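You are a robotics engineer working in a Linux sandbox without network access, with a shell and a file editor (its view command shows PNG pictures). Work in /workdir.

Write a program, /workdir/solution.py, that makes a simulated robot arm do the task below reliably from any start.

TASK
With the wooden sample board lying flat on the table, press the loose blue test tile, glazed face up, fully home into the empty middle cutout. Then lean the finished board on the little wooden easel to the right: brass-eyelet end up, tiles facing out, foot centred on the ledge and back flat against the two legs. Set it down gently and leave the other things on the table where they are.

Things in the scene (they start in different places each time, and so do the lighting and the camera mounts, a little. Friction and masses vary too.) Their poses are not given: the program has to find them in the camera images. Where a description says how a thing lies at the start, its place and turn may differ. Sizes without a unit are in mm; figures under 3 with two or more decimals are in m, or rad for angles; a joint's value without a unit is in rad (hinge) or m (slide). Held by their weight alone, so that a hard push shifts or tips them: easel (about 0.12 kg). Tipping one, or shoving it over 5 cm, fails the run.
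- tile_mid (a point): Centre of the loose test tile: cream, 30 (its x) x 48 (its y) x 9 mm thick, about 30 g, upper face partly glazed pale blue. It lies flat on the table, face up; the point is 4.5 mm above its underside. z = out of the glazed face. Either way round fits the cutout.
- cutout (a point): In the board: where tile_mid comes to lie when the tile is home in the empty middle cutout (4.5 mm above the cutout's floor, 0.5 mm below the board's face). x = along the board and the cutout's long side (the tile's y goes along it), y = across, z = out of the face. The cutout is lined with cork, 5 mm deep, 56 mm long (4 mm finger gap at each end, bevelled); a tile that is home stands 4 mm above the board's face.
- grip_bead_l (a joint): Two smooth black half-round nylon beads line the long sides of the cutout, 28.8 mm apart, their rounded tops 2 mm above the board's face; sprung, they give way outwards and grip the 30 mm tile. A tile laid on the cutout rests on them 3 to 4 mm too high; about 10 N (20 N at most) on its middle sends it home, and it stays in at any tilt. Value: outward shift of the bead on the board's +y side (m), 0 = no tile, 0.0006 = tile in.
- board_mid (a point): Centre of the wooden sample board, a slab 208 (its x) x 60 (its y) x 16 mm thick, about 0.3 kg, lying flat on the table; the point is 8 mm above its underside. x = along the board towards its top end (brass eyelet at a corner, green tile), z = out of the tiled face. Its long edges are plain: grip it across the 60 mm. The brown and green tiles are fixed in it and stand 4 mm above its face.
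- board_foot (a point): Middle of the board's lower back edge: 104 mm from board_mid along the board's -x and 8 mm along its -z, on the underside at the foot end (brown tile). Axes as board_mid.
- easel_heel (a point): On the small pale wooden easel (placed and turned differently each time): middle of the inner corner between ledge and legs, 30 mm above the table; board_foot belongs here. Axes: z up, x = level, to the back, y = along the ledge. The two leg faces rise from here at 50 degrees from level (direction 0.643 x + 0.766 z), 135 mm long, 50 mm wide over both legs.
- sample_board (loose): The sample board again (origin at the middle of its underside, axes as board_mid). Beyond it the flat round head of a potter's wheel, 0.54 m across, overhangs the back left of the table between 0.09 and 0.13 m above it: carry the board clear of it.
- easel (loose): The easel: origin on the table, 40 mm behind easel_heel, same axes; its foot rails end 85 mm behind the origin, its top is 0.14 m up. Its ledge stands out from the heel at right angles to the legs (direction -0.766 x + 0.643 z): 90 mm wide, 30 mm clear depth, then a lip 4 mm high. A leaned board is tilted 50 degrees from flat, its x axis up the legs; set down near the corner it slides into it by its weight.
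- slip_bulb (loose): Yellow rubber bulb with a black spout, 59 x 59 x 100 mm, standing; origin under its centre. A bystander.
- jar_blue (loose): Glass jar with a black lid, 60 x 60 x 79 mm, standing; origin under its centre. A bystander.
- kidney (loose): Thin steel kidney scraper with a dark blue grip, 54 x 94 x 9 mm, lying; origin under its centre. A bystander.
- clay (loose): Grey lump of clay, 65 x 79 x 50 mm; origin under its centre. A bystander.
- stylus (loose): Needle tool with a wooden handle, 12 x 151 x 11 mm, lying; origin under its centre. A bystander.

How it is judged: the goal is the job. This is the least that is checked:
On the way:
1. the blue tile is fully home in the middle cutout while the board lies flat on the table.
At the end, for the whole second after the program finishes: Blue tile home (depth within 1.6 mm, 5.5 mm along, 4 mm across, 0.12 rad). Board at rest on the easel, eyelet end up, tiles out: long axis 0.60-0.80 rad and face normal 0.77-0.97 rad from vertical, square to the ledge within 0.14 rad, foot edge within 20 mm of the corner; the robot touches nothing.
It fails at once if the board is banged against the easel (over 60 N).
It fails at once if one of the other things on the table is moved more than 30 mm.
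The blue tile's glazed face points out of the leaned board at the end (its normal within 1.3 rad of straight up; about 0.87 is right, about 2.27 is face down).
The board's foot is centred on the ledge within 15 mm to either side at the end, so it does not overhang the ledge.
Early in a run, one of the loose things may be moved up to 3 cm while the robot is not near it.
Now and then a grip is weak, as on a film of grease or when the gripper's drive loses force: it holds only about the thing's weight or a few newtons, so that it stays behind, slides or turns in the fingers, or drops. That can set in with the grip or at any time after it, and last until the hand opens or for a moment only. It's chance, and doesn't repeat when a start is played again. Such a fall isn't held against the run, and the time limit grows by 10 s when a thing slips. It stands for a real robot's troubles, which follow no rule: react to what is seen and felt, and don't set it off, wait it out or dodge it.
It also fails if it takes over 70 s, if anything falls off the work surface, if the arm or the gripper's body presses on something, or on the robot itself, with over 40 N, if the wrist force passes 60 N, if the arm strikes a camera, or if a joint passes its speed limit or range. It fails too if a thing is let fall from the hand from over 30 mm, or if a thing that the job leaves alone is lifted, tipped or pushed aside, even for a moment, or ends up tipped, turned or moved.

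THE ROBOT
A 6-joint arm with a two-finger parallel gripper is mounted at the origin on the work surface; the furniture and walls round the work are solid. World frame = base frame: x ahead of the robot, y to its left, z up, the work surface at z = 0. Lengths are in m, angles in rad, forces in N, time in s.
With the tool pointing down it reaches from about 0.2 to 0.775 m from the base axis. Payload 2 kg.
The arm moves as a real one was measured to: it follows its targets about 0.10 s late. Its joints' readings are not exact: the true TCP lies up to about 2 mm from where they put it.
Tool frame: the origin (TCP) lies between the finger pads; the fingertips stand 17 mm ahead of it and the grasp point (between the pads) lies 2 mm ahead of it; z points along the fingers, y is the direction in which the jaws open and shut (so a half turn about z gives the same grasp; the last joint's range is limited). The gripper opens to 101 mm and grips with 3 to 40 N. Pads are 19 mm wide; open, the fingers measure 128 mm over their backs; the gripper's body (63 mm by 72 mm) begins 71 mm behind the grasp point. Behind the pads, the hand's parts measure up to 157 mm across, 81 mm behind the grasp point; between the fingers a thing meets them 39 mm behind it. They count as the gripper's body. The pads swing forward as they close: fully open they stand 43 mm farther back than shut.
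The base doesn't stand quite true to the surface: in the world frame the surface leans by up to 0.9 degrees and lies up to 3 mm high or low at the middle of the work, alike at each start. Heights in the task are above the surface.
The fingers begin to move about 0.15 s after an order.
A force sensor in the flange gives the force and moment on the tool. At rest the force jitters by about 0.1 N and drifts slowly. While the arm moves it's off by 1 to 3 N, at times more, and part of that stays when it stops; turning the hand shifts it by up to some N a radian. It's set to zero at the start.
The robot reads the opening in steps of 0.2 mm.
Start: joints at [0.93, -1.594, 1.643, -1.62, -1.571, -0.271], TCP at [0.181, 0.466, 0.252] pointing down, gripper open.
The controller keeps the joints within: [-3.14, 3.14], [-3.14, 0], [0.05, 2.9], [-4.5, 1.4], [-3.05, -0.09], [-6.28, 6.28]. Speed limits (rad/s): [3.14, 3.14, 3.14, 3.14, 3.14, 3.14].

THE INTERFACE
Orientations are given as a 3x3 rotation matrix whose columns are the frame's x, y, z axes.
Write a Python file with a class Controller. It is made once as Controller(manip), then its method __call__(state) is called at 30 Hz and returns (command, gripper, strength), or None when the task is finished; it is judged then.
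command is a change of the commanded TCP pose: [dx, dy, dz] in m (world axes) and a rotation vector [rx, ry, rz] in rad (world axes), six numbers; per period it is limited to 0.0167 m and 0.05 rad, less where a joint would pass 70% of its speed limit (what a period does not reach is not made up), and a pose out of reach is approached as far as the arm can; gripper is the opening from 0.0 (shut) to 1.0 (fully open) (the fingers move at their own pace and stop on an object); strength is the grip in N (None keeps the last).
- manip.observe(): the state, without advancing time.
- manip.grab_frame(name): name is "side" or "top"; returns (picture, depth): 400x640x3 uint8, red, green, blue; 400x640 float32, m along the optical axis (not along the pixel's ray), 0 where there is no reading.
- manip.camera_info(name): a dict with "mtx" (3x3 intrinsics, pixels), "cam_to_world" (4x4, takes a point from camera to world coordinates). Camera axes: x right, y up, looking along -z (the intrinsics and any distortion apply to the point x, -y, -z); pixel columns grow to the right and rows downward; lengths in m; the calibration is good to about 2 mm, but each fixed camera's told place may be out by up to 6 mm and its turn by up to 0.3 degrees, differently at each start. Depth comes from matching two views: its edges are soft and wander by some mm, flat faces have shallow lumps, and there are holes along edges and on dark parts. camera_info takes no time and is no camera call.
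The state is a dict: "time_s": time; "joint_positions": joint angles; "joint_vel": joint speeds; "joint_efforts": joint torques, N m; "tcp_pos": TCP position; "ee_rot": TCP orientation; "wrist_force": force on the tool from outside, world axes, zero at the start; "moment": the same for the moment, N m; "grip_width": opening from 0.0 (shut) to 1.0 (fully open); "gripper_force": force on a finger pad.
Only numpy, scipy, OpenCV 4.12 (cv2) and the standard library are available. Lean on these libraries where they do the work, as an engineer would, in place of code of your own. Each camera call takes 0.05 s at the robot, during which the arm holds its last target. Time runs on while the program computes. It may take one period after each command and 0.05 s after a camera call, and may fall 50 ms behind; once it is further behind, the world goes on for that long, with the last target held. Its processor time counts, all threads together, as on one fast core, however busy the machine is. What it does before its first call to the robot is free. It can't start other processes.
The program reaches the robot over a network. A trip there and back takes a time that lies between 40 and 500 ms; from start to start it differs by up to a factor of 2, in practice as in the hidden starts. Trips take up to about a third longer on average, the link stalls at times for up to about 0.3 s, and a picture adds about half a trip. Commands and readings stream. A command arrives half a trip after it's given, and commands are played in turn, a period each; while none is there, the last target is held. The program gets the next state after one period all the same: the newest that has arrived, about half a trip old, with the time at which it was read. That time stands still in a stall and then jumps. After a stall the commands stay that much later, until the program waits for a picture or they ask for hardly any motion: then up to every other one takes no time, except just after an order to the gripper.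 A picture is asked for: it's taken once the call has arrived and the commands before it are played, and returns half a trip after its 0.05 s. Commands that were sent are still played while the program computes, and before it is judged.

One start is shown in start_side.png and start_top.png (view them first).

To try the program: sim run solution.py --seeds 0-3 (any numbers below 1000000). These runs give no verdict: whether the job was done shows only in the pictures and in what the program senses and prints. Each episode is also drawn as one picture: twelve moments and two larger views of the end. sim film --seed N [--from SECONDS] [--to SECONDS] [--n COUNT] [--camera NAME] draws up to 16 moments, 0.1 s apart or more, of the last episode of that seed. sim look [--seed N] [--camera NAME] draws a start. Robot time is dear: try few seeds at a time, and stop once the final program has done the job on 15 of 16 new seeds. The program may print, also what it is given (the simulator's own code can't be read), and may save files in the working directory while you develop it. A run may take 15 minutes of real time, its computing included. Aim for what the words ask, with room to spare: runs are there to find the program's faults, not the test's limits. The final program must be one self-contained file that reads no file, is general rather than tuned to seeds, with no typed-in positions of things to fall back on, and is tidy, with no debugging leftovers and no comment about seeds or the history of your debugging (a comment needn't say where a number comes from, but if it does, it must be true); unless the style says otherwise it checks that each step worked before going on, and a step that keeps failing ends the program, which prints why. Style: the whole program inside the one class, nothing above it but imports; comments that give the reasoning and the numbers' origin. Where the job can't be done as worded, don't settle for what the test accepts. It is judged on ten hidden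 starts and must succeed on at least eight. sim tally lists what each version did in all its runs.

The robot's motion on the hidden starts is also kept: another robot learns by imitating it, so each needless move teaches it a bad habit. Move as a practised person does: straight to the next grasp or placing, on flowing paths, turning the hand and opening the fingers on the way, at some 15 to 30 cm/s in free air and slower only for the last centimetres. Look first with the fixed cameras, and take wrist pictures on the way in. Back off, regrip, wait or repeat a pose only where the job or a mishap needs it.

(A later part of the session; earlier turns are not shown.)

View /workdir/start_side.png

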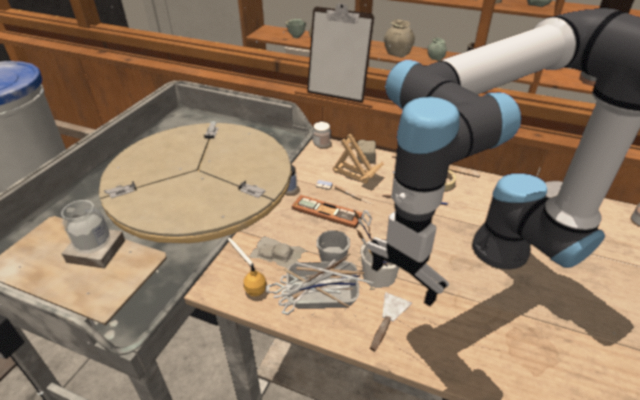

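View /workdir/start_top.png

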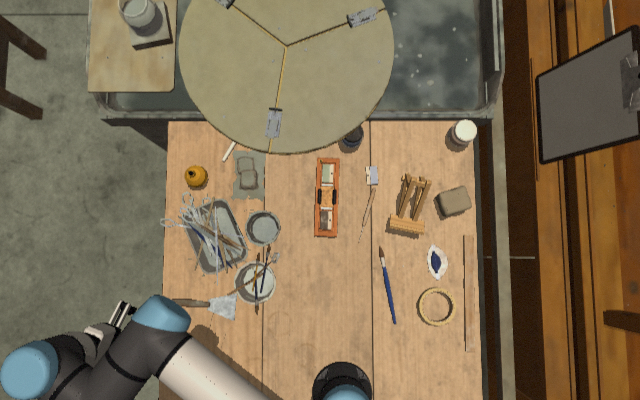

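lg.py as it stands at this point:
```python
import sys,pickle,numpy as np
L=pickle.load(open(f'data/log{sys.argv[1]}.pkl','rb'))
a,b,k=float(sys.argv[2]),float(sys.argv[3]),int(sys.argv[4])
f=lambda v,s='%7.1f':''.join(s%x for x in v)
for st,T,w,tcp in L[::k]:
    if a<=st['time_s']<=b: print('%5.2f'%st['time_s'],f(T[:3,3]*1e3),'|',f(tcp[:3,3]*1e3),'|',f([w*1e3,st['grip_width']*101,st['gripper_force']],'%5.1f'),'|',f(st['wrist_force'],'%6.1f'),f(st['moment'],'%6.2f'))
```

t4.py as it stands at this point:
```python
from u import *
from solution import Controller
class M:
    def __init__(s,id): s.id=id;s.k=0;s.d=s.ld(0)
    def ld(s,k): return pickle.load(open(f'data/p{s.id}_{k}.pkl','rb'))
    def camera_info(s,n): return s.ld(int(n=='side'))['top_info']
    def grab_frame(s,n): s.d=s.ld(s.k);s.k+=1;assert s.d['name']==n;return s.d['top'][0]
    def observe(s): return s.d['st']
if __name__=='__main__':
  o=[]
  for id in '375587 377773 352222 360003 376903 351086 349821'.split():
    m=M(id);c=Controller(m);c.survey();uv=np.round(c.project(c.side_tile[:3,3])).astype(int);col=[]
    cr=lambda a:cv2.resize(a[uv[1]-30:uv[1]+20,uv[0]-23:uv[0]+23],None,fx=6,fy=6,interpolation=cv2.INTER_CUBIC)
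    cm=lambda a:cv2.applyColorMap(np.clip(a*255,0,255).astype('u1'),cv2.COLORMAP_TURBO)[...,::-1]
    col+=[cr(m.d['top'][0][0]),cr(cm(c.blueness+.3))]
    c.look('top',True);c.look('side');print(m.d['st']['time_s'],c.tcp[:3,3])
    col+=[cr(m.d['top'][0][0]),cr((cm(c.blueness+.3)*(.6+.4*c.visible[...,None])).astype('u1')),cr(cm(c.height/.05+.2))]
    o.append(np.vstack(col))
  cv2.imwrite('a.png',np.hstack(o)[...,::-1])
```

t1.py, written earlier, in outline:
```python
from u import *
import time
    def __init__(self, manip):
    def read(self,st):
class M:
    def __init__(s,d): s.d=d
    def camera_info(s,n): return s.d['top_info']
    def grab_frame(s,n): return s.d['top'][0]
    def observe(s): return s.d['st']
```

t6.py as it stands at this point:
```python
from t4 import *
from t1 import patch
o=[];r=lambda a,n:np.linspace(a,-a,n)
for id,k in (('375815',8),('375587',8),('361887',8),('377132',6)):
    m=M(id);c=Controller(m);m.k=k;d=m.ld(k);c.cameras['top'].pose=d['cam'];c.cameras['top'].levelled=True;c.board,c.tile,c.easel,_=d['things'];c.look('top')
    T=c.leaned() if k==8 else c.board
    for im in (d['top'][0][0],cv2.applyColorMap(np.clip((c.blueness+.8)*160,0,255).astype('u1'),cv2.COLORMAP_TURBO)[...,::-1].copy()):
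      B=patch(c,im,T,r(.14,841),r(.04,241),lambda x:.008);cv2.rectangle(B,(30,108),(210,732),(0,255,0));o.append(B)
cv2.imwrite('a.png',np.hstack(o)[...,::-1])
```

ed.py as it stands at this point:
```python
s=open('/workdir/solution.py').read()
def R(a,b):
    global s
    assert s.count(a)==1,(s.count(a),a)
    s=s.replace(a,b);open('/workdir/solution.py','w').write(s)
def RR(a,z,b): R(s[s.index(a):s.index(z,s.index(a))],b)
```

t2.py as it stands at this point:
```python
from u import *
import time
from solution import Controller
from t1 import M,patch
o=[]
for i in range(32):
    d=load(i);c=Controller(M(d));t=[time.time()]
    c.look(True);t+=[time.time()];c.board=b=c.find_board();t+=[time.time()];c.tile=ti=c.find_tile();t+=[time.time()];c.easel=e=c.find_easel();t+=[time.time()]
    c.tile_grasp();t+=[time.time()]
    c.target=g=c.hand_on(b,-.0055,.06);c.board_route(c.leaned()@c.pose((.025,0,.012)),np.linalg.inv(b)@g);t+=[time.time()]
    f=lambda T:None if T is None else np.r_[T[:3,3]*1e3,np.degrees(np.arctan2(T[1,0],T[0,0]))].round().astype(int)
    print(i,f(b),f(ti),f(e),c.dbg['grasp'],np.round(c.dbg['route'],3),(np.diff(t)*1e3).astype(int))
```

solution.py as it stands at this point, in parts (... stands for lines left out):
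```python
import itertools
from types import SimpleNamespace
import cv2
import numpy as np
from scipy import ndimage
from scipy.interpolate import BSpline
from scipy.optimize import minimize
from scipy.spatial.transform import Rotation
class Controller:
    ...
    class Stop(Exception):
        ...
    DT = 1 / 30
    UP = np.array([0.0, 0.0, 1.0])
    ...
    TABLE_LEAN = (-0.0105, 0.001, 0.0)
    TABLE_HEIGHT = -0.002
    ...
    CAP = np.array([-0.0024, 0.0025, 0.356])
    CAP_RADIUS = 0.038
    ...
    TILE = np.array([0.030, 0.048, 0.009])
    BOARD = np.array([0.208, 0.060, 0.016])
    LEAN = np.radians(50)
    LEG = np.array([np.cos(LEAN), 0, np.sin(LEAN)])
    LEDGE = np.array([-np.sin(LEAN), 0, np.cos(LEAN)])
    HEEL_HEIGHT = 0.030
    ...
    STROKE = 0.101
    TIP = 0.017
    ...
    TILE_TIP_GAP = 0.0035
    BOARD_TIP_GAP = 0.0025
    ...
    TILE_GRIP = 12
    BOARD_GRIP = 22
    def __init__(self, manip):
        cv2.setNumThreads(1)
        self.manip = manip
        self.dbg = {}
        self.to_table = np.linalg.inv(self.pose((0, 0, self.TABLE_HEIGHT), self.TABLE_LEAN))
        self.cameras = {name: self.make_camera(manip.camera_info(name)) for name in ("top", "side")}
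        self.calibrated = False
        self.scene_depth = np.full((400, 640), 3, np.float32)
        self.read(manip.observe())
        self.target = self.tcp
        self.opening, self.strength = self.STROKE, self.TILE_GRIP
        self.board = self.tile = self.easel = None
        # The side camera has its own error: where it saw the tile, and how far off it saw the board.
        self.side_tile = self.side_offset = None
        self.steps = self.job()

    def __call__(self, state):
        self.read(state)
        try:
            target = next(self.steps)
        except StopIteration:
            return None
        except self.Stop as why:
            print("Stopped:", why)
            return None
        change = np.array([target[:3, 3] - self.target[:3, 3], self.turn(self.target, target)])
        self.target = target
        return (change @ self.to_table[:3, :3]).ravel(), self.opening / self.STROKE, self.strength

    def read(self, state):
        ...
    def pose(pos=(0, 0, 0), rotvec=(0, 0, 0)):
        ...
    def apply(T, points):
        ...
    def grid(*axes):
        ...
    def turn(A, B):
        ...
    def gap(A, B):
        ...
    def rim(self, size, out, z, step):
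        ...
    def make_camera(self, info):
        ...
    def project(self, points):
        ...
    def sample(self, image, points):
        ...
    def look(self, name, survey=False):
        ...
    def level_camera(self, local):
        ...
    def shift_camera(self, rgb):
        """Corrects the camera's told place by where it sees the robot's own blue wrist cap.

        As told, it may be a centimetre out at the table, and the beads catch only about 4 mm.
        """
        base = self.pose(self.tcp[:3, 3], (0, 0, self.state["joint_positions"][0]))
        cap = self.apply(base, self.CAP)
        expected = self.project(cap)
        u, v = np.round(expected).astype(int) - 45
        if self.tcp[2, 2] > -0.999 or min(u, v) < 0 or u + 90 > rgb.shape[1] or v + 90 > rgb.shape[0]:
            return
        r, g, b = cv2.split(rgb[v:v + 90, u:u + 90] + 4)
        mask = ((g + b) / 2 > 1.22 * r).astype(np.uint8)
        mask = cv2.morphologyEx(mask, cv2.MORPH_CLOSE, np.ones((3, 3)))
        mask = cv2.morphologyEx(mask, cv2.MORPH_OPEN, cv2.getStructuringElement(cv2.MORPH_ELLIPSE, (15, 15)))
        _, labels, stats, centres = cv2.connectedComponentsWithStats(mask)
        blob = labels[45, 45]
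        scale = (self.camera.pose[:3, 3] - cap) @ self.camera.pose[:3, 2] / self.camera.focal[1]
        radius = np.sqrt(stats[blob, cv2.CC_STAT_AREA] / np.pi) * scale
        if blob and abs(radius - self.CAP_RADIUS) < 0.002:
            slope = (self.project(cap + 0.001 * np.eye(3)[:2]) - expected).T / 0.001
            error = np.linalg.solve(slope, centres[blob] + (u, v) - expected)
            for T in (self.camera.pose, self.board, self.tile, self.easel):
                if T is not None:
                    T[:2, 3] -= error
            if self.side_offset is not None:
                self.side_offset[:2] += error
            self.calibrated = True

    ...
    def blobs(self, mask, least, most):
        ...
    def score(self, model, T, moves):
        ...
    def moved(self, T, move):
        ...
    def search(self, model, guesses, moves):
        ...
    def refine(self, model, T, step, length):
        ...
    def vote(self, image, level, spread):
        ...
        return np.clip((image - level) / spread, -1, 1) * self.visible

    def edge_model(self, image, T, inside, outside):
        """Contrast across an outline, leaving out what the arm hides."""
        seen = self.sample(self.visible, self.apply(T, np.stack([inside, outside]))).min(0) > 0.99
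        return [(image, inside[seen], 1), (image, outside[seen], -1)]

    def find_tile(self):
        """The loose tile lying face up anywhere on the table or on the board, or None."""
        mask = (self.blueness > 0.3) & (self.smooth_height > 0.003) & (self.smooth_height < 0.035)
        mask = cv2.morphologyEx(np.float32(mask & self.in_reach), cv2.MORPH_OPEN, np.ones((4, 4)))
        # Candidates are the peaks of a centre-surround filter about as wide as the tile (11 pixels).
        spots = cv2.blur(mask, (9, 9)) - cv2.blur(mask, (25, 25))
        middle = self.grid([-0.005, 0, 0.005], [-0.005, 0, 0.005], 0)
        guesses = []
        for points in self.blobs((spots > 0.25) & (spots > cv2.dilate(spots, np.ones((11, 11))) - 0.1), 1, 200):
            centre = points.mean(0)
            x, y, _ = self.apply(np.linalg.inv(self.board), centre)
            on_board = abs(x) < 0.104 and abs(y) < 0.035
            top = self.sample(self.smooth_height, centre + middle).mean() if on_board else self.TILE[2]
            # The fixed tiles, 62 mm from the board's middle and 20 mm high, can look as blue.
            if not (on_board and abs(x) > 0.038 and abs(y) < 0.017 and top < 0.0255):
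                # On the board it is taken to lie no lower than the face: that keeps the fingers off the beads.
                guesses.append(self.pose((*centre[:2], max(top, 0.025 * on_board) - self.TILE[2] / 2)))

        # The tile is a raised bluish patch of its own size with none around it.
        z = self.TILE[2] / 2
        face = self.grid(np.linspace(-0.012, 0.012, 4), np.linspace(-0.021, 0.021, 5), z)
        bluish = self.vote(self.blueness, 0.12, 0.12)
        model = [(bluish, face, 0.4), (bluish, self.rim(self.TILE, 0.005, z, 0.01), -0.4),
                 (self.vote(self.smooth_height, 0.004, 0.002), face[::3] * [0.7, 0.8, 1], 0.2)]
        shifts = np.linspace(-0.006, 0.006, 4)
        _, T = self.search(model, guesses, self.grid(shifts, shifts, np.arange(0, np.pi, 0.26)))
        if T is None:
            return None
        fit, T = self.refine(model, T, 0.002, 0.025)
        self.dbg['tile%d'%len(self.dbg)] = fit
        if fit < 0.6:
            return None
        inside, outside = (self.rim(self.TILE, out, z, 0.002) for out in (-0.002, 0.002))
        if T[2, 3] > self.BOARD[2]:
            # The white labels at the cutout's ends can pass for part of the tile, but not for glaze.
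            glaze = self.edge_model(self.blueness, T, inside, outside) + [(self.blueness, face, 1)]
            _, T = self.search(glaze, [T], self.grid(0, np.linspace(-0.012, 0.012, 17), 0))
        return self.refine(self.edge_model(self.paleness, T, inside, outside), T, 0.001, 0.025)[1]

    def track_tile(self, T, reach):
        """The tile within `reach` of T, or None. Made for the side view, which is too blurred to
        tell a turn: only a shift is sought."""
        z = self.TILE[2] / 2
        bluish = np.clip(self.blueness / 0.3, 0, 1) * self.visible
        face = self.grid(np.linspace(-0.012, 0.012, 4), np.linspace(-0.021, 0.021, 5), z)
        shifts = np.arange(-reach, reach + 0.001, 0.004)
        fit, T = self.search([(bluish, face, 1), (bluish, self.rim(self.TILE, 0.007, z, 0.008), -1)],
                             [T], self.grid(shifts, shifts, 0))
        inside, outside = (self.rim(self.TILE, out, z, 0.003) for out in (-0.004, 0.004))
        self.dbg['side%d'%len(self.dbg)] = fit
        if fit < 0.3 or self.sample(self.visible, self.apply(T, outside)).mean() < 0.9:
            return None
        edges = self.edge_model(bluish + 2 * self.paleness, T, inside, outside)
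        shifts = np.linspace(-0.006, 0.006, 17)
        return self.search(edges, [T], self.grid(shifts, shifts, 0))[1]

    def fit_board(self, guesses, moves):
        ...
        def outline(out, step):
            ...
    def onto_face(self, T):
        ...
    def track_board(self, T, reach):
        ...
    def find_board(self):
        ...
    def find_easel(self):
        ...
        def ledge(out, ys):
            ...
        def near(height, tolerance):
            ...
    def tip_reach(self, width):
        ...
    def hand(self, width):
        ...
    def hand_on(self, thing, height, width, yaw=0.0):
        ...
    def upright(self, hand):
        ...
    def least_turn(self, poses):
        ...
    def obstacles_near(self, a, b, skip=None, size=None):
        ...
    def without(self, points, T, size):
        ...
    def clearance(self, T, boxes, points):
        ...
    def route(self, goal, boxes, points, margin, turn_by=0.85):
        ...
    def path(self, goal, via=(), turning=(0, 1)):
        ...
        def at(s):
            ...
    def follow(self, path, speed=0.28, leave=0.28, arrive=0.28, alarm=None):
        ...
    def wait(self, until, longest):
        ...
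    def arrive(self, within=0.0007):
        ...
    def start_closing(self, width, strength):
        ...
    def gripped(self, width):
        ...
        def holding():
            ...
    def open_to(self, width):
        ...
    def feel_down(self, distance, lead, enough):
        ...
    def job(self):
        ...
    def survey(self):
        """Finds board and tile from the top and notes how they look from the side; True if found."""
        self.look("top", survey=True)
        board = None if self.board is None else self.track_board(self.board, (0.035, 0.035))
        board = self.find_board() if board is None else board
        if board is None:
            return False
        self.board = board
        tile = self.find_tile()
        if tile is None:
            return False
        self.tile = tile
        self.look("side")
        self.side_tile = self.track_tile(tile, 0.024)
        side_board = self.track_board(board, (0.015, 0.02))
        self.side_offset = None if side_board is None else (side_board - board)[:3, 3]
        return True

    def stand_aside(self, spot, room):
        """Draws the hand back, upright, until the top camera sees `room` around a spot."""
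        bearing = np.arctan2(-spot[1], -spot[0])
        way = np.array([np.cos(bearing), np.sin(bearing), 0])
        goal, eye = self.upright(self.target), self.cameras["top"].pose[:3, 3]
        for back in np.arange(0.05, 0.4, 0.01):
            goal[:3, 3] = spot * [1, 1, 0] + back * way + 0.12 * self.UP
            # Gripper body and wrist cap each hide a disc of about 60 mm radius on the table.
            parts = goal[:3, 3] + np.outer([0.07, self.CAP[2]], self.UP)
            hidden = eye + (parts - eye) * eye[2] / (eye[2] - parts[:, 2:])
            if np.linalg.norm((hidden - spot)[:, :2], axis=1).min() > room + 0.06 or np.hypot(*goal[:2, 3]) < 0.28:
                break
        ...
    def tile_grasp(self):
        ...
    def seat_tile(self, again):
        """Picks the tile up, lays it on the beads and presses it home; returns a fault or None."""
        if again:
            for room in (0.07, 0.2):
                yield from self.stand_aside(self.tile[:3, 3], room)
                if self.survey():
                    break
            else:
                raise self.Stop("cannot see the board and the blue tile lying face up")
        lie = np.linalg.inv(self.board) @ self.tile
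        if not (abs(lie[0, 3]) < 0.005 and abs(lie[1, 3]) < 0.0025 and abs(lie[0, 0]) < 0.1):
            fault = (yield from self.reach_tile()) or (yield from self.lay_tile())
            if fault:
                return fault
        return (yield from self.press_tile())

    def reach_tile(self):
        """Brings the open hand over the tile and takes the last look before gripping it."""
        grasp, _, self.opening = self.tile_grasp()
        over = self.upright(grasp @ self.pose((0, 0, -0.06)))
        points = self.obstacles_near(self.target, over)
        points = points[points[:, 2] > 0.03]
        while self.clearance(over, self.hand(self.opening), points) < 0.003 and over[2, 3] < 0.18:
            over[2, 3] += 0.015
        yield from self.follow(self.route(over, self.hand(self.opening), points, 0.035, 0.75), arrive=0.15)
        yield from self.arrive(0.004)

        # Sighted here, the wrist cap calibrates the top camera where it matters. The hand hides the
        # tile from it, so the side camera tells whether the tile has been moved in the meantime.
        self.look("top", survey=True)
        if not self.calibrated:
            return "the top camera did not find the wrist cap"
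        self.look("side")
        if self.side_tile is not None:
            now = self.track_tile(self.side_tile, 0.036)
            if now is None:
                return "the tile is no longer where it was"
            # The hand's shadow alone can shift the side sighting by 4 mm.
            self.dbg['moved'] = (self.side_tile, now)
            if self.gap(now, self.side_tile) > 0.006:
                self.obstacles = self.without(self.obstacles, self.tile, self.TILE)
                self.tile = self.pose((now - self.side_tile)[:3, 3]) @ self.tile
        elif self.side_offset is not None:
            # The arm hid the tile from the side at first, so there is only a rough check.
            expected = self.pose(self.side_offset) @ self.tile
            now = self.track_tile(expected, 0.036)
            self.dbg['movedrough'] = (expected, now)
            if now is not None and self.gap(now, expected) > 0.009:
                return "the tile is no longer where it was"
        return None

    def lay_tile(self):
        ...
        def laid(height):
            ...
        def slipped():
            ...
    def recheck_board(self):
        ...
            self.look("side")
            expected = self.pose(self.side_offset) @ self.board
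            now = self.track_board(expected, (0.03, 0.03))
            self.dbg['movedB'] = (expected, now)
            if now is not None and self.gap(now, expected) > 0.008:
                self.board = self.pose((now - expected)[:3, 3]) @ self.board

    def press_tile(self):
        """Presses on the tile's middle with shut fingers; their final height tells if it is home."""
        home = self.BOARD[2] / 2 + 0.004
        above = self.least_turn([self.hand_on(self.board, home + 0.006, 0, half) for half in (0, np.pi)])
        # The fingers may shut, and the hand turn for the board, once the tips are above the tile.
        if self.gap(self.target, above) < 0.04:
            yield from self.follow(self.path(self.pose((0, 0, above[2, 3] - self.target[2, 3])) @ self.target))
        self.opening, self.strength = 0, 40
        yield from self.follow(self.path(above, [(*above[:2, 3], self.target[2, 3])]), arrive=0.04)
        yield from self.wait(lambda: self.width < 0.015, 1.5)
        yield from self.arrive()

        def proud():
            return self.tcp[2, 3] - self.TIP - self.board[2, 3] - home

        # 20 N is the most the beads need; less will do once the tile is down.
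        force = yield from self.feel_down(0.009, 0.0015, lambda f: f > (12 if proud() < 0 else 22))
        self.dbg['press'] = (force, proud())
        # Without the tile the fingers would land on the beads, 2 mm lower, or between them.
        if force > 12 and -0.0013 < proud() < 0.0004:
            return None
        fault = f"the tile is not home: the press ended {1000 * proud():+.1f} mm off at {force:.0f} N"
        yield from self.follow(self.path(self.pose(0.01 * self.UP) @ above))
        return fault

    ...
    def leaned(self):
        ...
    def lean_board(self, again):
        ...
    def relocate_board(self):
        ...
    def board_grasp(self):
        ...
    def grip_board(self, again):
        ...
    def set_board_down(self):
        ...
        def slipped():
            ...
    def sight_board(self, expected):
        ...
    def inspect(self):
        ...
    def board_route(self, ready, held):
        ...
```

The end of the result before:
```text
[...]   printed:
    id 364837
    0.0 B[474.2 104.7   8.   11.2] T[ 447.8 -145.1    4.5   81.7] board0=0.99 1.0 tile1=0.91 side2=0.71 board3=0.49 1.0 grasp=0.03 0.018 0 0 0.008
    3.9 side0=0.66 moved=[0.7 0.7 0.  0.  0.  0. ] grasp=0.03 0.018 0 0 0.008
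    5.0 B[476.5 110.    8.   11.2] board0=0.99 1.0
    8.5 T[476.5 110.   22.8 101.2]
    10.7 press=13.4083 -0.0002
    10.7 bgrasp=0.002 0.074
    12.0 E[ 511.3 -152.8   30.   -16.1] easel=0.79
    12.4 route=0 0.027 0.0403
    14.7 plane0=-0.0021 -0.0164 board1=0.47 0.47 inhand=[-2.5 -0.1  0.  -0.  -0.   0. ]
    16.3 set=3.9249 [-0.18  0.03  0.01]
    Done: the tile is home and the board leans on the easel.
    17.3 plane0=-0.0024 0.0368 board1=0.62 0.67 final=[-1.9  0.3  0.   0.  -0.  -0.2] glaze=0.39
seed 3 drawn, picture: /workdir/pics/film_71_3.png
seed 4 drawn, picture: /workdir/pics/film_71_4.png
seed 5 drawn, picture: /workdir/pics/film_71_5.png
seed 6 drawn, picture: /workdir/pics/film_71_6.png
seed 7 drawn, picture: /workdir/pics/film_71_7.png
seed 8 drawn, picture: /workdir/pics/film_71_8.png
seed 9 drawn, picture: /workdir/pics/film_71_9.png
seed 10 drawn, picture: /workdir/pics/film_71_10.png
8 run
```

```bash
cd /workdir; python3 lg.py 351086 14.1 15.2 3;python3 lg.py 351086 18.6 19.6 3; cat > t6.py <<'E'
from t4 import *
from t1 import patch
o=[];r=lambda a,n:np.linspace(a,-a,n)
for id,k in (('351086',6),('351086',11),('351086',16),('377132',6)):
    m=M(id);c=Controller(m);m.k=k;d=m.ld(k);c.cameras['top'].pose=d['cam'];c.cameras['top'].levelled=True;c.board,c.tile,c.easel,_=d['things'];c.look('top')
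    T=c.board
    cm=lambda a:cv2.applyColorMap(np.clip(a*255,0,255).astype('u1'),cv2.COLORMAP_TURBO)[...,::-1].copy()
    for im in (d['top'][0][0],cm((c.blueness+.8)/1.6),cm(c.smooth_height/.035)):
      B=patch(c,im,T,r(.12,601),r(.04,201),lambda x:.008);o.append(B)
cv2.imwrite('a.png',np.hstack(o[:9])[...,::-1])
E
python3 t6.py
```

View /workdir/a.png

```text
14.18   492.4   10.5   33.7 |   492.2   10.5   38.2 |  48.0 48.1  0.0 |    3.7  -0.1  -0.2   0.02 -0.01  0.06
14.28   492.4   10.5   33.6 |   492.3   10.5   34.9 |  18.0 48.1  3.6 |    2.3  -0.4   6.5   0.17  0.07  0.08
14.52   492.4   10.5   33.6 |   493.6   10.4   34.7 |  18.0 45.4 12.2 |    7.9   2.8  24.0   1.02 -1.88  0.12
14.62   492.4   10.5   33.6 |   495.9   10.3   36.5 |  18.0 34.2 19.9 |    9.2   4.7  39.5   1.52 -2.70  0.13
14.72   492.4   10.5   33.9 |   494.9   10.2   36.1 |  36.0 20.9  0.3 |    4.4  -0.9  -1.0  -0.01 -0.12  0.06
14.75   492.4   10.5   33.9 |   493.8   10.2   35.1 |  36.0 18.8 14.6 |   -0.0   0.2  27.6   0.22  0.86  0.03
14.92   492.4   10.5   33.9 |   493.7   10.2   35.2 |  36.0 18.4  9.9 |    2.9   0.4  19.2   0.24  0.38  0.04
15.02   492.4   10.5   33.9 |   492.6   10.4   34.2 |  36.0 28.7  0.0 |    2.9  -0.8  -0.1   0.02  0.04  0.06
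15.12   492.4   10.5   34.9 |   492.4   10.5   33.9 |  36.0 36.0  0.0 |    3.4  -1.1   0.2   0.01 -0.01  0.05
18.62   481.0    8.6   33.9 |   480.8    8.6   40.0 |  48.0 48.1  0.0 |    3.6  -0.5   0.6   0.01 -0.00  0.05
18.72   481.0    8.6   33.6 |   480.9    8.6   35.8 |  48.0 48.1  0.0 |    3.3  -0.3  -0.2   0.01 -0.01  0.05
18.95   481.0    8.6   33.6 |   480.9    8.6   33.5 |  18.0 48.1  0.0 |    2.5  -0.1   0.2   0.02 -0.01  0.03
19.05   481.0    8.6   33.6 |   480.9    8.6   33.5 |  18.0 37.6  0.0 |    2.4  -0.1   0.1   0.01 -0.01  0.04
19.15   481.0    8.6   33.6 |   482.0    8.5   34.3 |  18.0 25.5  9.8 |    2.5   0.6  19.1   0.43 -0.08  0.08
19.25   481.0    8.6   33.6 |   482.0    8.4   34.7 |  41.0 23.1  9.4 |    0.8   1.1  18.7   0.33  0.65  0.05
19.35   481.0    8.6   33.6 |   482.0    8.4   34.7 |  41.0 22.7  9.4 |    0.7   0.9  18.9   0.31  0.69  0.04
19.44   481.0    8.6   33.6 |   481.5    8.5   34.3 |  41.0 27.8  0.1 |    2.9   0.4   0.2   0.01  0.06  0.05
19.55   481.0    8.6   33.7 |   481.0    8.6   33.6 |  41.0 40.6  0.0 |    3.7  -0.2  -0.2   0.01 -0.01  0.06
```

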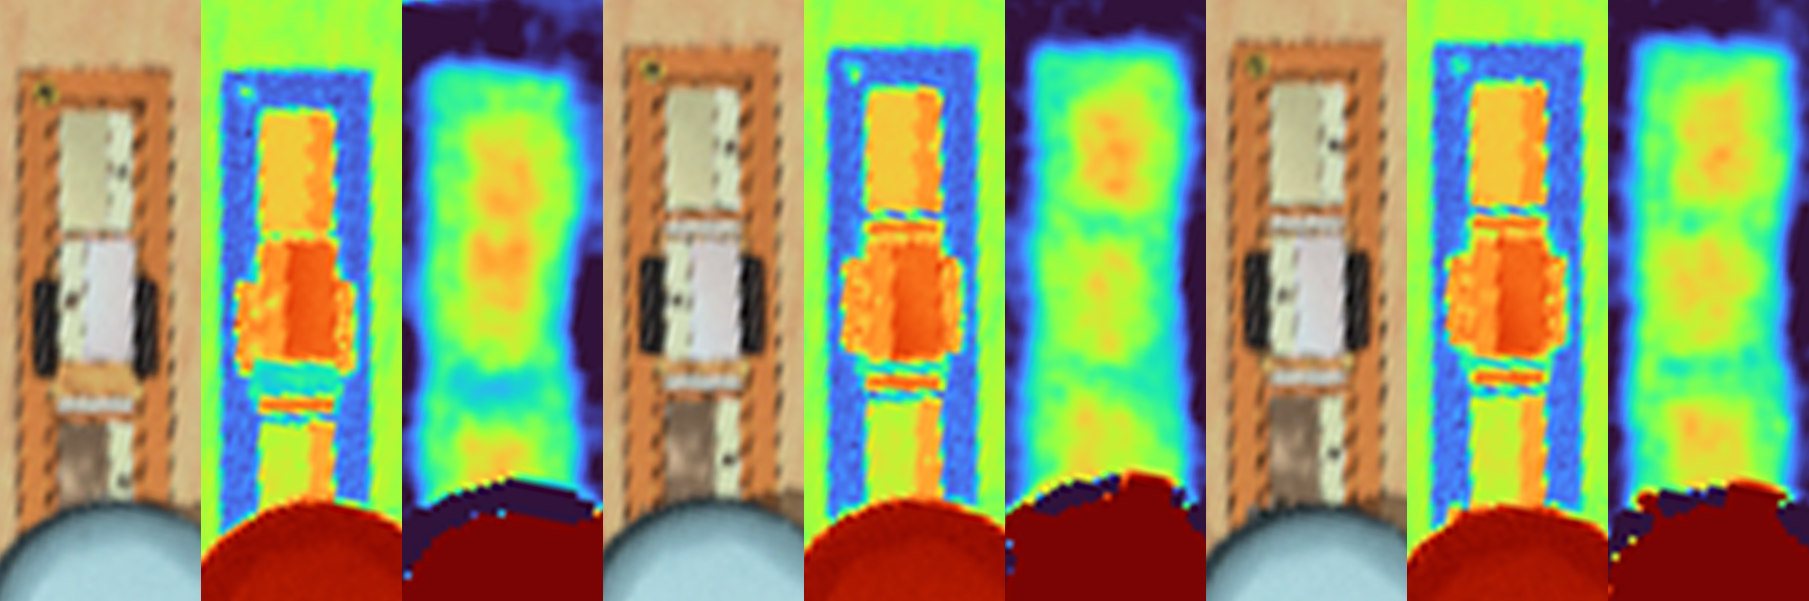

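```bash
cd /workdir; python3 - <<'E'
from ed import R,RR
RR("    def find_tile","    def track_tile",'''    def find_tile(self):
        """Pose of tile_mid, or None, for the tile lying face up on the table or on the board."""
        z = self.TILE[2] / 2
        mask = (self.blueness > 0.3) & (self.smooth_height > 0.003) & (self.smooth_height < 0.035)
        mask = cv2.morphologyEx(np.float32(mask & self.in_reach), cv2.MORPH_OPEN, np.ones((4, 4)))
        # Candidates are the peaks of a centre-surround filter about as wide as the tile (11 pixels).
        spots = cv2.blur(mask, (9, 9)) - cv2.blur(mask, (25, 25))
        middle = self.grid([-0.005, 0, 0.005], [-0.005, 0, 0.005], 0)
        guesses = []
        for points in self.blobs((spots > 0.25) & (spots > cv2.dilate(spots, np.ones((11, 11))) - 0.1), 1, 200):
            centre = points.mean(0)
            x, y, _ = self.apply(np.linalg.inv(self.board), centre)
            if abs(x) > 0.104 or abs(y) > 0.035:
                guesses.append(self.pose((*centre[:2], z)))
            elif abs(y) > 0.017:
                guesses.append(self.pose((*centre[:2], self.BOARD[2] + z)))
            elif abs(x) > 0.03 and self.sample(self.smooth_height, centre + middle).mean() > 0.0255:
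                # The fixed tiles can look as blue, but are only 20 mm high: this lies on top of one.
                guesses.append(self.pose((*centre[:2], 0.020 + z)))
        if self.tile is not None:
            # Once handled it may lie about the cutout, where it blends with the fixed tiles. It is
            # taken to be no lower than the board's face, which keeps the fingers off the beads.
            guesses += [self.board @ self.pose(p) for p in
                        self.grid([-0.024, -0.008, 0.008, 0.024], [-0.008, 0.008], self.BOARD[2] / 2 + z)]

        # The tile is a raised bluish patch of its own size with none around it. The black beads
        # are bluish too, but not pale.
        face = self.grid(np.linspace(-0.012, 0.012, 4), np.linspace(-0.021, 0.021, 7), z)
        bluish = np.minimum(self.vote(self.blueness, 0.12, 0.12), self.vote(self.paleness, 0.28, 0.06))
        model = [(bluish, face, 0.4), (bluish, self.rim(self.TILE, 0.005, z, 0.01), -0.3),
                 (np.minimum(self.blueness, 0.6), face[::3], 0.3),
                 (self.vote(self.smooth_height, 0.004, 0.002), face[::3] * [0.7, 0.8, 1], 0.2)]
        shifts = np.linspace(-0.006, 0.006, 4)
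        _, T = self.search(model, guesses, self.grid(shifts, shifts, np.arange(12) * np.pi / 12))
        if T is None:
            return None
        fit, T = self.refine(model, T, 0.002, 0.025)
        self.dbg['tile%d'%len(self.dbg)] = fit
        if fit < 0.7:
            return None
        inside, outside = (self.rim(self.TILE, out, z, 0.002) for out in (-0.002, 0.002))
        edges = self.edge_model(self.paleness, T, inside, outside)
        if T[2, 3] > self.BOARD[2]:
            # The white labels at the cutout's ends can pass for part of the tile: search along it.
            _, T = self.search(edges + [(self.blueness, face, 1)], [T], self.grid(0, np.linspace(-0.012, 0.012, 17), 0))
        return self.refine(edges, T, 0.001, 0.025)[1]

''')
R('''        side_board = self.track_board(board, (0.015, 0.02))
        self.side_offset = None if side_board is None else (side_board - board)[:3, 3]
''','''        # The board's upper third, with a margin, is what neither the hand nor the clutter hides.
        patch = self.apply(board, self.grid(np.arange(0.035, 0.12, 0.004), np.arange(-0.042, 0.043, 0.006), 0.008))
        self.side_board = SimpleNamespace(points=patch, looks=self.sample(self.blueness, patch), pose=board.copy())
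''')
RR("        # The side camera has its own","        self.steps","""        # The side camera has its own error, so it is only ever compared with its own earlier view.
        self.side_tile = self.side_board = None
""")
R("""            if self.side_offset is not None:
                self.side_offset[:2] += error
""","")
R("(self.camera.pose, self.board, self.tile, self.easel)","(self.camera.pose, self.board, self.tile, self.easel, self.side_board and self.side_board.pose)")
RR('''        self.look("side")
        if self.side_tile is not None:''',"            now = self.track_tile(self.side",'''        if self.side_tile is not None:
            self.look("side")
''')
RR("        elif self.side_offset is not None:","        return None\n\n    def lay_tile","")
R("self.side_tile = self.track_tile(tile, 0.024)","self.side_tile = self.track_tile(tile, 0.024) if tile[2, 3] < self.BOARD[2] else None")
R('''        if again:
            for room in (0.07, 0.2):''','''        # The second case is a tile that the arm's start pose hides from the side camera.
        if again or self.side_tile is None:
            for room in (0.07, 0.2):''')
RR("        if self.side_offset is not None:","    def press_tile",'''        self.look("side")
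        before = self.side_board
        known = (self.board - before.pose)[:3, 3]

        def likeness(shifts):
            now = self.sample(self.blueness, before.points + known + shifts[:, None])
            return cv2.matchTemplate(now, before.looks[None], cv2.TM_CCOEFF_NORMED).ravel()

        shift = np.zeros(3)
        for steps in (np.linspace(-0.032, 0.032, 13), np.linspace(-0.003, 0.003, 7)):
            shifts = shift + self.grid(steps, steps, 0)
            shift = shifts[likeness(shifts).argmax()]
        there, here = likeness(np.array([shift, 0 * shift]))
        self.dbg['rB'] = (shift * 1e3, there, here)
        if np.linalg.norm(shift) > 0.005 and there > max(0.75, here + 0.05):
            self.board = self.pose(shift) @ self.board

''')
E
cat > t6.py <<'E'
from t4 import *
np.set_printoptions(precision=2,suppress=True,legacy='1.25')
f=lambda T:None if T is None else np.r_[T[:3,3]*1e3,np.degrees(np.arctan2(T[1,0],T[0,0]))].round(1)
for id,k in (('351086',6),('351086',11),('351086',16),('351086',4),('377132',4),('377773',4),('352222',4),('360003',4),('376903',4),('349821',4),('364837',4),('377773',6),('352222',6),('360003',6),('376903',6)):
    m=M(id);c=Controller(m);m.k=k;d=m.ld(k);c.cameras['top'].pose=d['cam'];c.cameras['top'].levelled=True;c.board,c.tile,c.easel,_=d['things'];c.look('top')
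    b=c.track_board(c.board,(.02,.02));c.board=c.board if b is None else b
    t=c.find_tile();print(id,k,t is not None and f(np.linalg.inv(c.board)@t),c.dbg)
for id in '375815 375587 361887 377132 377773 352222 360003 376903 351086 349821'.split():
    m=M(id);c=Controller(m);c.survey();c.look('top',True);b=c.board.copy();m.k=4;c.look('top');c.board=B=c.track_board(c.board,(.035,.035));c.recheck_board();print(c.dbg['rB'],end=' ')
    m.k=5;c.board=c.pose((.015,-.012,0))@B;c.recheck_board();print(f(c.board)-f(B))
E
python3 t6.py; sed -i "s/c.look(True)/c.look('top',True)/; s/^o=\[\]/M.camera_info=lambda s,n:s.d['top_info']/; s/c.dbg\['grasp'\],/c.dbg['grasp'][1:],[round(float(v),2) for k,v in c.dbg.items() if k[0]=='t'],/" t2.py; python3 t2.py
```

```text
351086 6 [11.1  0.1 12.5 89.2] {'board0': (0.76, 0.73), 'tile1': 0.9174230694770813}
351086 11 [ 1.7  0.3 12.5 90. ] {'board0': (0.76, 0.73), 'tile1': 0.9243629574775696}
351086 16 [ 1.6  0.3 12.5 89.1] {'board0': (0.76, 0.73), 'tile1': 0.9076265096664429}
351086 4 [-218.4  321.7   -3.5   75.8] {'board0': (1.0, 1.0), 'tile1': 0.8028396368026733}
377132 4 [-253.1  234.8   -3.5    8.8] {'board0': (1.0, 1.0), 'tile1': 0.7460834980010986}
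377773 4 [-323.7  172.6   -3.5   20.9] {'board0': (1.0, 1.0), 'tile1': 0.7603543996810913}
352222 4 [-317.8  193.    -3.5   92.2] {'board0': (1.0, 1.0), 'tile1': 0.7852895259857178}
360003 4 [-287.3  237.8   -3.5  104.9] {'board0': (1.0, 1.0), 'tile1': 0.7194936871528625}
376903 4 [-312.3  178.6   -3.5   93.2] {'board0': (1.0, 1.0), 'tile1': 0.7702130675315857}
349821 4 [-236.9  285.6   -3.5   89.8] {'board0': (1.0, 1.0), 'tile1': 0.7357711791992188}
364837 4 [-225.2  228.2   -3.5   72.7] {'board0': (0.99, 1.0), 'tile1': 0.7140775918960571}
377773 6 [-331.3  191.5   -3.5   26.9] {'board0': (0.18, 0.2), 'tile1': 0.7285609245300293}
352222 6 [-327.9  192.2   -3.5   90.6] {'board0': (0.11, 0.12), 'tile1': 0.7739736437797546}
360003 6 [-276.3  231.7   -3.5   17.2] {'board0': (0.17, 0.2), 'tile1': 0.7029434442520142}
376903 6 [-314.9  212.7   -3.5  110.6] {'board0': (0.19, 0.2), 'tile1': 0.7347832322120667}
(array([0., 0., 0.]), 0.88660014, 0.88660014) [0.  0.6 0.  0. ]
(array([0., 0., 0.]), 0.9990235, 0.9990235) [ 0.  -0.3  0.   0. ]
(array([1., 0., 0.]), 0.8011785, 0.80056626) [ 1.  -0.3  0.   0. ]
(array([0., 1., 0.]), 0.9789079, 0.97774947) [0.  0.7 0.  0. ]
(array([1., 0., 0.]), 0.79989123, 0.79855376) [ 1.  -0.3  0.   0. ]
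(array([0., 0., 0.]), 0.9815695, 0.9815695) [ 1.  -0.4  0.   0. ]
(array([1., 0., 0.]), 0.9708139, 0.970095) [ 1.  -0.4  0.   0. ]
(array([1., 0., 0.]), 0.88672197, 0.8839281) [ 1.  -0.3  0.   0. ]
(array([0., 0., 0.]), 0.9941828, 0.9941828) [ 0.  -0.3  0.   0. ]
(array([0., 0., 0.]), 0.9818998, 0.9818998) [ 0.  -0.3  0.   0. ]
0 [484  35   8 -17] [ 457 -127    4   10] [ 555 -151   30  -14] (0.018, 0, 0, 0.008) [0.91] [0.    0.022 0.041] [28 23 27 28  2 12]
1 [486  38   8  15] [ 464 -161    4    2] [ 568 -148   30  -19] (0.018, 0, 0, 0.008) [0.92] [0.    0.019 0.04 ] [30 23 28 27  2 12]
2 [476  39   8 -14] [ 524 -144    4  147] [ 573 -176   30  -26] (0.018, 0, 0, 0.0071) [0.94] [0.    0.029 0.04 ] [25 22 26 25  6 13]
3 [490  94   8   3] [ 400 -148    4   76] [ 554 -192   30  -23] (0.018, 0, 0, 0.008) [0.87] [0.04  0.02  0.047] [26 23 24 29  2 39]
4 [494  49   8 -15] [ 435 -192    4  149] [ 563 -213   30  -23] (0.018, 0, 0, 0.008) [0.92] [0.04  0.019 0.048] [25 22 31 26  4 34]
5 [490  69   8  -8] [410 -90   4  97] [ 471 -182   30  -25] (0.018, 0, 0, 0.008) [0.97] [0.04  0.019 0.047] [32 22 43 38  3 26]
6 [478  65   8  -4] [ 449 -158    4  163] [ 549 -158   30  -20] (0.018, 0, 0, 0.008) [0.89] [0.   0.02 0.04] [33 30 37 42  3 16]
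7 [484  60   8  -9] [ 411 -150    4   -1] [ 492 -188   30  -10] (0.018, 0, 0, 0.008) [0.97] [0.02  0.02  0.044] [31 30 42 28  4 18]
8 [488   4   8  10] [ 402 -199    4  138] [ 573 -220   30  -19] (0.018, 0, 0, 0.008) [0.94] [0.    0.024 0.04 ] [24 21 34 29  2 11]
9 [498  86   8   9] [ 446 -132    4  167] [ 501 -161   30  -10] (0.018, 0, 0, 0.008) [0.95] [0.02  0.02  0.044] [23 21 32 31  4 17]
10 [474 105   8  11] [ 448 -145    4   82] [ 509 -166   30  -17] (0.018, 0, 0, 0.008) [0.93] [0.    0.023 0.04 ] [25 22 27 24  2 12]
11 [494  32   8 -16] [ 467 -154    4   22] [ 568 -176   30  -24] (0.018, 0, 0, 0.008) [0.91] [0.02  0.019 0.044] [24 29 33 29  3 28]
12 [488  23   8  -5] [ 428 -101    4  142] [ 500 -147   30  -18] (0.018, 0, 0, 0.008) [1.0] [0.02  0.025 0.044] [27 25 38 27  5 17]
13 [491  75   8  -8] [586 -78   4 120] [ 531 -168   30  -25] (0.018, 0, 0, 0.008) [0.92] [0.07  0.021 0.053] [26 23 24 25  3 42]
14 [492  44   8  13] [534 -68   4 168] [ 451 -193   30  -11] (0.018, 0, 0, 0.008) [0.96] [0.02  0.028 0.044] [25 25 24 29  3 13]
15 [484  29   8  10] [ 454 -173    4    0] [ 566 -202   30  -10] (0.018, 0, 0, 0.008) [0.87] [0.    0.023 0.04 ] [25 24 30 26  2 14]
16 [464  52   8 -10] [ 405 -139    4   86] [ 484 -193   30  -12] (0.018, 0, 0, 0.008) [0.89] [0.02  0.034 0.044] [26 21 35 36  3 25]
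17 [498  18   8  -5] [ 406 -135    4   98] [ 535 -204   30  -14] (0.018, 0, 0, 0.008) [0.95] [0.02  0.019 0.044] [33 31 49 35  3 26]
18 [494  27   8 -14] [ 479 -122    4   11] [ 558 -158   30  -15] (0.018, 0, 0, 0.008) [0.92] [0.    0.021 0.041] [32 30 40 43  6 14]
19 [510  23   8 -15] [530 -94   4  75] [ 462 -148   30  -16] (0.018, 0, 0, 0.008) [0.96] [0.02  0.019 0.044] [33 29 39 41  6 16]
20 [499  45   8 -11] [ 445 -188    4   94] [ 560 -216   30   -9] (0.018, 0, 0, 0.008) [0.86] [0.07  0.023 0.053] [31 33 30 37  3 55]
21 [497  33   8 -14] [ 654 -137    4   82] [ 494 -175   30  -23] (0.018, 0, 0, 0.008) [0.98] [0.02  0.022 0.044] [32 30 37 36  4 21]
22 [486  82   8   5] [ 430 -109    4    2] [ 509 -163   30  -12] (0.018, 1, 0, 0.0078) [0.9] [0.02  0.019 0.044] [34 31 51 35  6 26]
23 [503  29   8 -14] [ 416 -107    4   55] [ 474 -169   30  -23] (0.018, 0, 0, 0.008) [0.92] [0.07  0.02  0.053] [32 31 29 37  3 33]
24 [467  71   8   0] [493 -85   4  69] [ 542 -145   30  -24] (0.018, 0, 0, 0.008) [0.94] [0.    0.028 0.04 ] [33 36 38 41  3 17]
25 [484  -4   8  -4] [ 434 -186    4   69] [ 541 -236   30  -11] (0.018, 0, 0, 0.008) [0.88] [0.    0.021 0.04 ] [32 32 38 34  3 14]
26 [477  41   8   7] [ 464 -112    4   30] [ 535 -153   30  -24] (0.018, 0, 0, 0.008) [0.97] [0.    0.024 0.04 ] [34 30 37 37  3 14]
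27 [490  43   8  -6] [ 479 -146    4   76] [ 579 -177   30  -22] (0.018, 0, 0, 0.008) [0.96] [0.    0.018 0.04 ] [32 29 43 41  3 17]
28 [501  40   8 -16] [ 471 -185    4   93] [ 567 -212   30   -8] (0.018, 0, 0, 0.0037) [0.94] [0.07  0.022 0.053] [34 36 41 45 24 54]
29 [489  18   8  14] [ 494 -142    4   53] [ 570 -169   30  -13] (0.018, 0, 0, 0.008) [0.93] [0.    0.022 0.04 ] [24 23 30 33  3 14]
30 [460  19   8   3] [453 -84   4  35] [ 490 -195   30  -23] (0.011, 0, 0, 0.008) [0.94] [0.    0.022 0.04 ] [26 30 28 36  4 12]
31 [497  34   8  17] [ 478 -161    4   38] [ 548 -204   30  -26] (0.018, 0, 0, 0.008) [0.96] [0.   0.02 0.04] [21 24 45 27  2 13]
```

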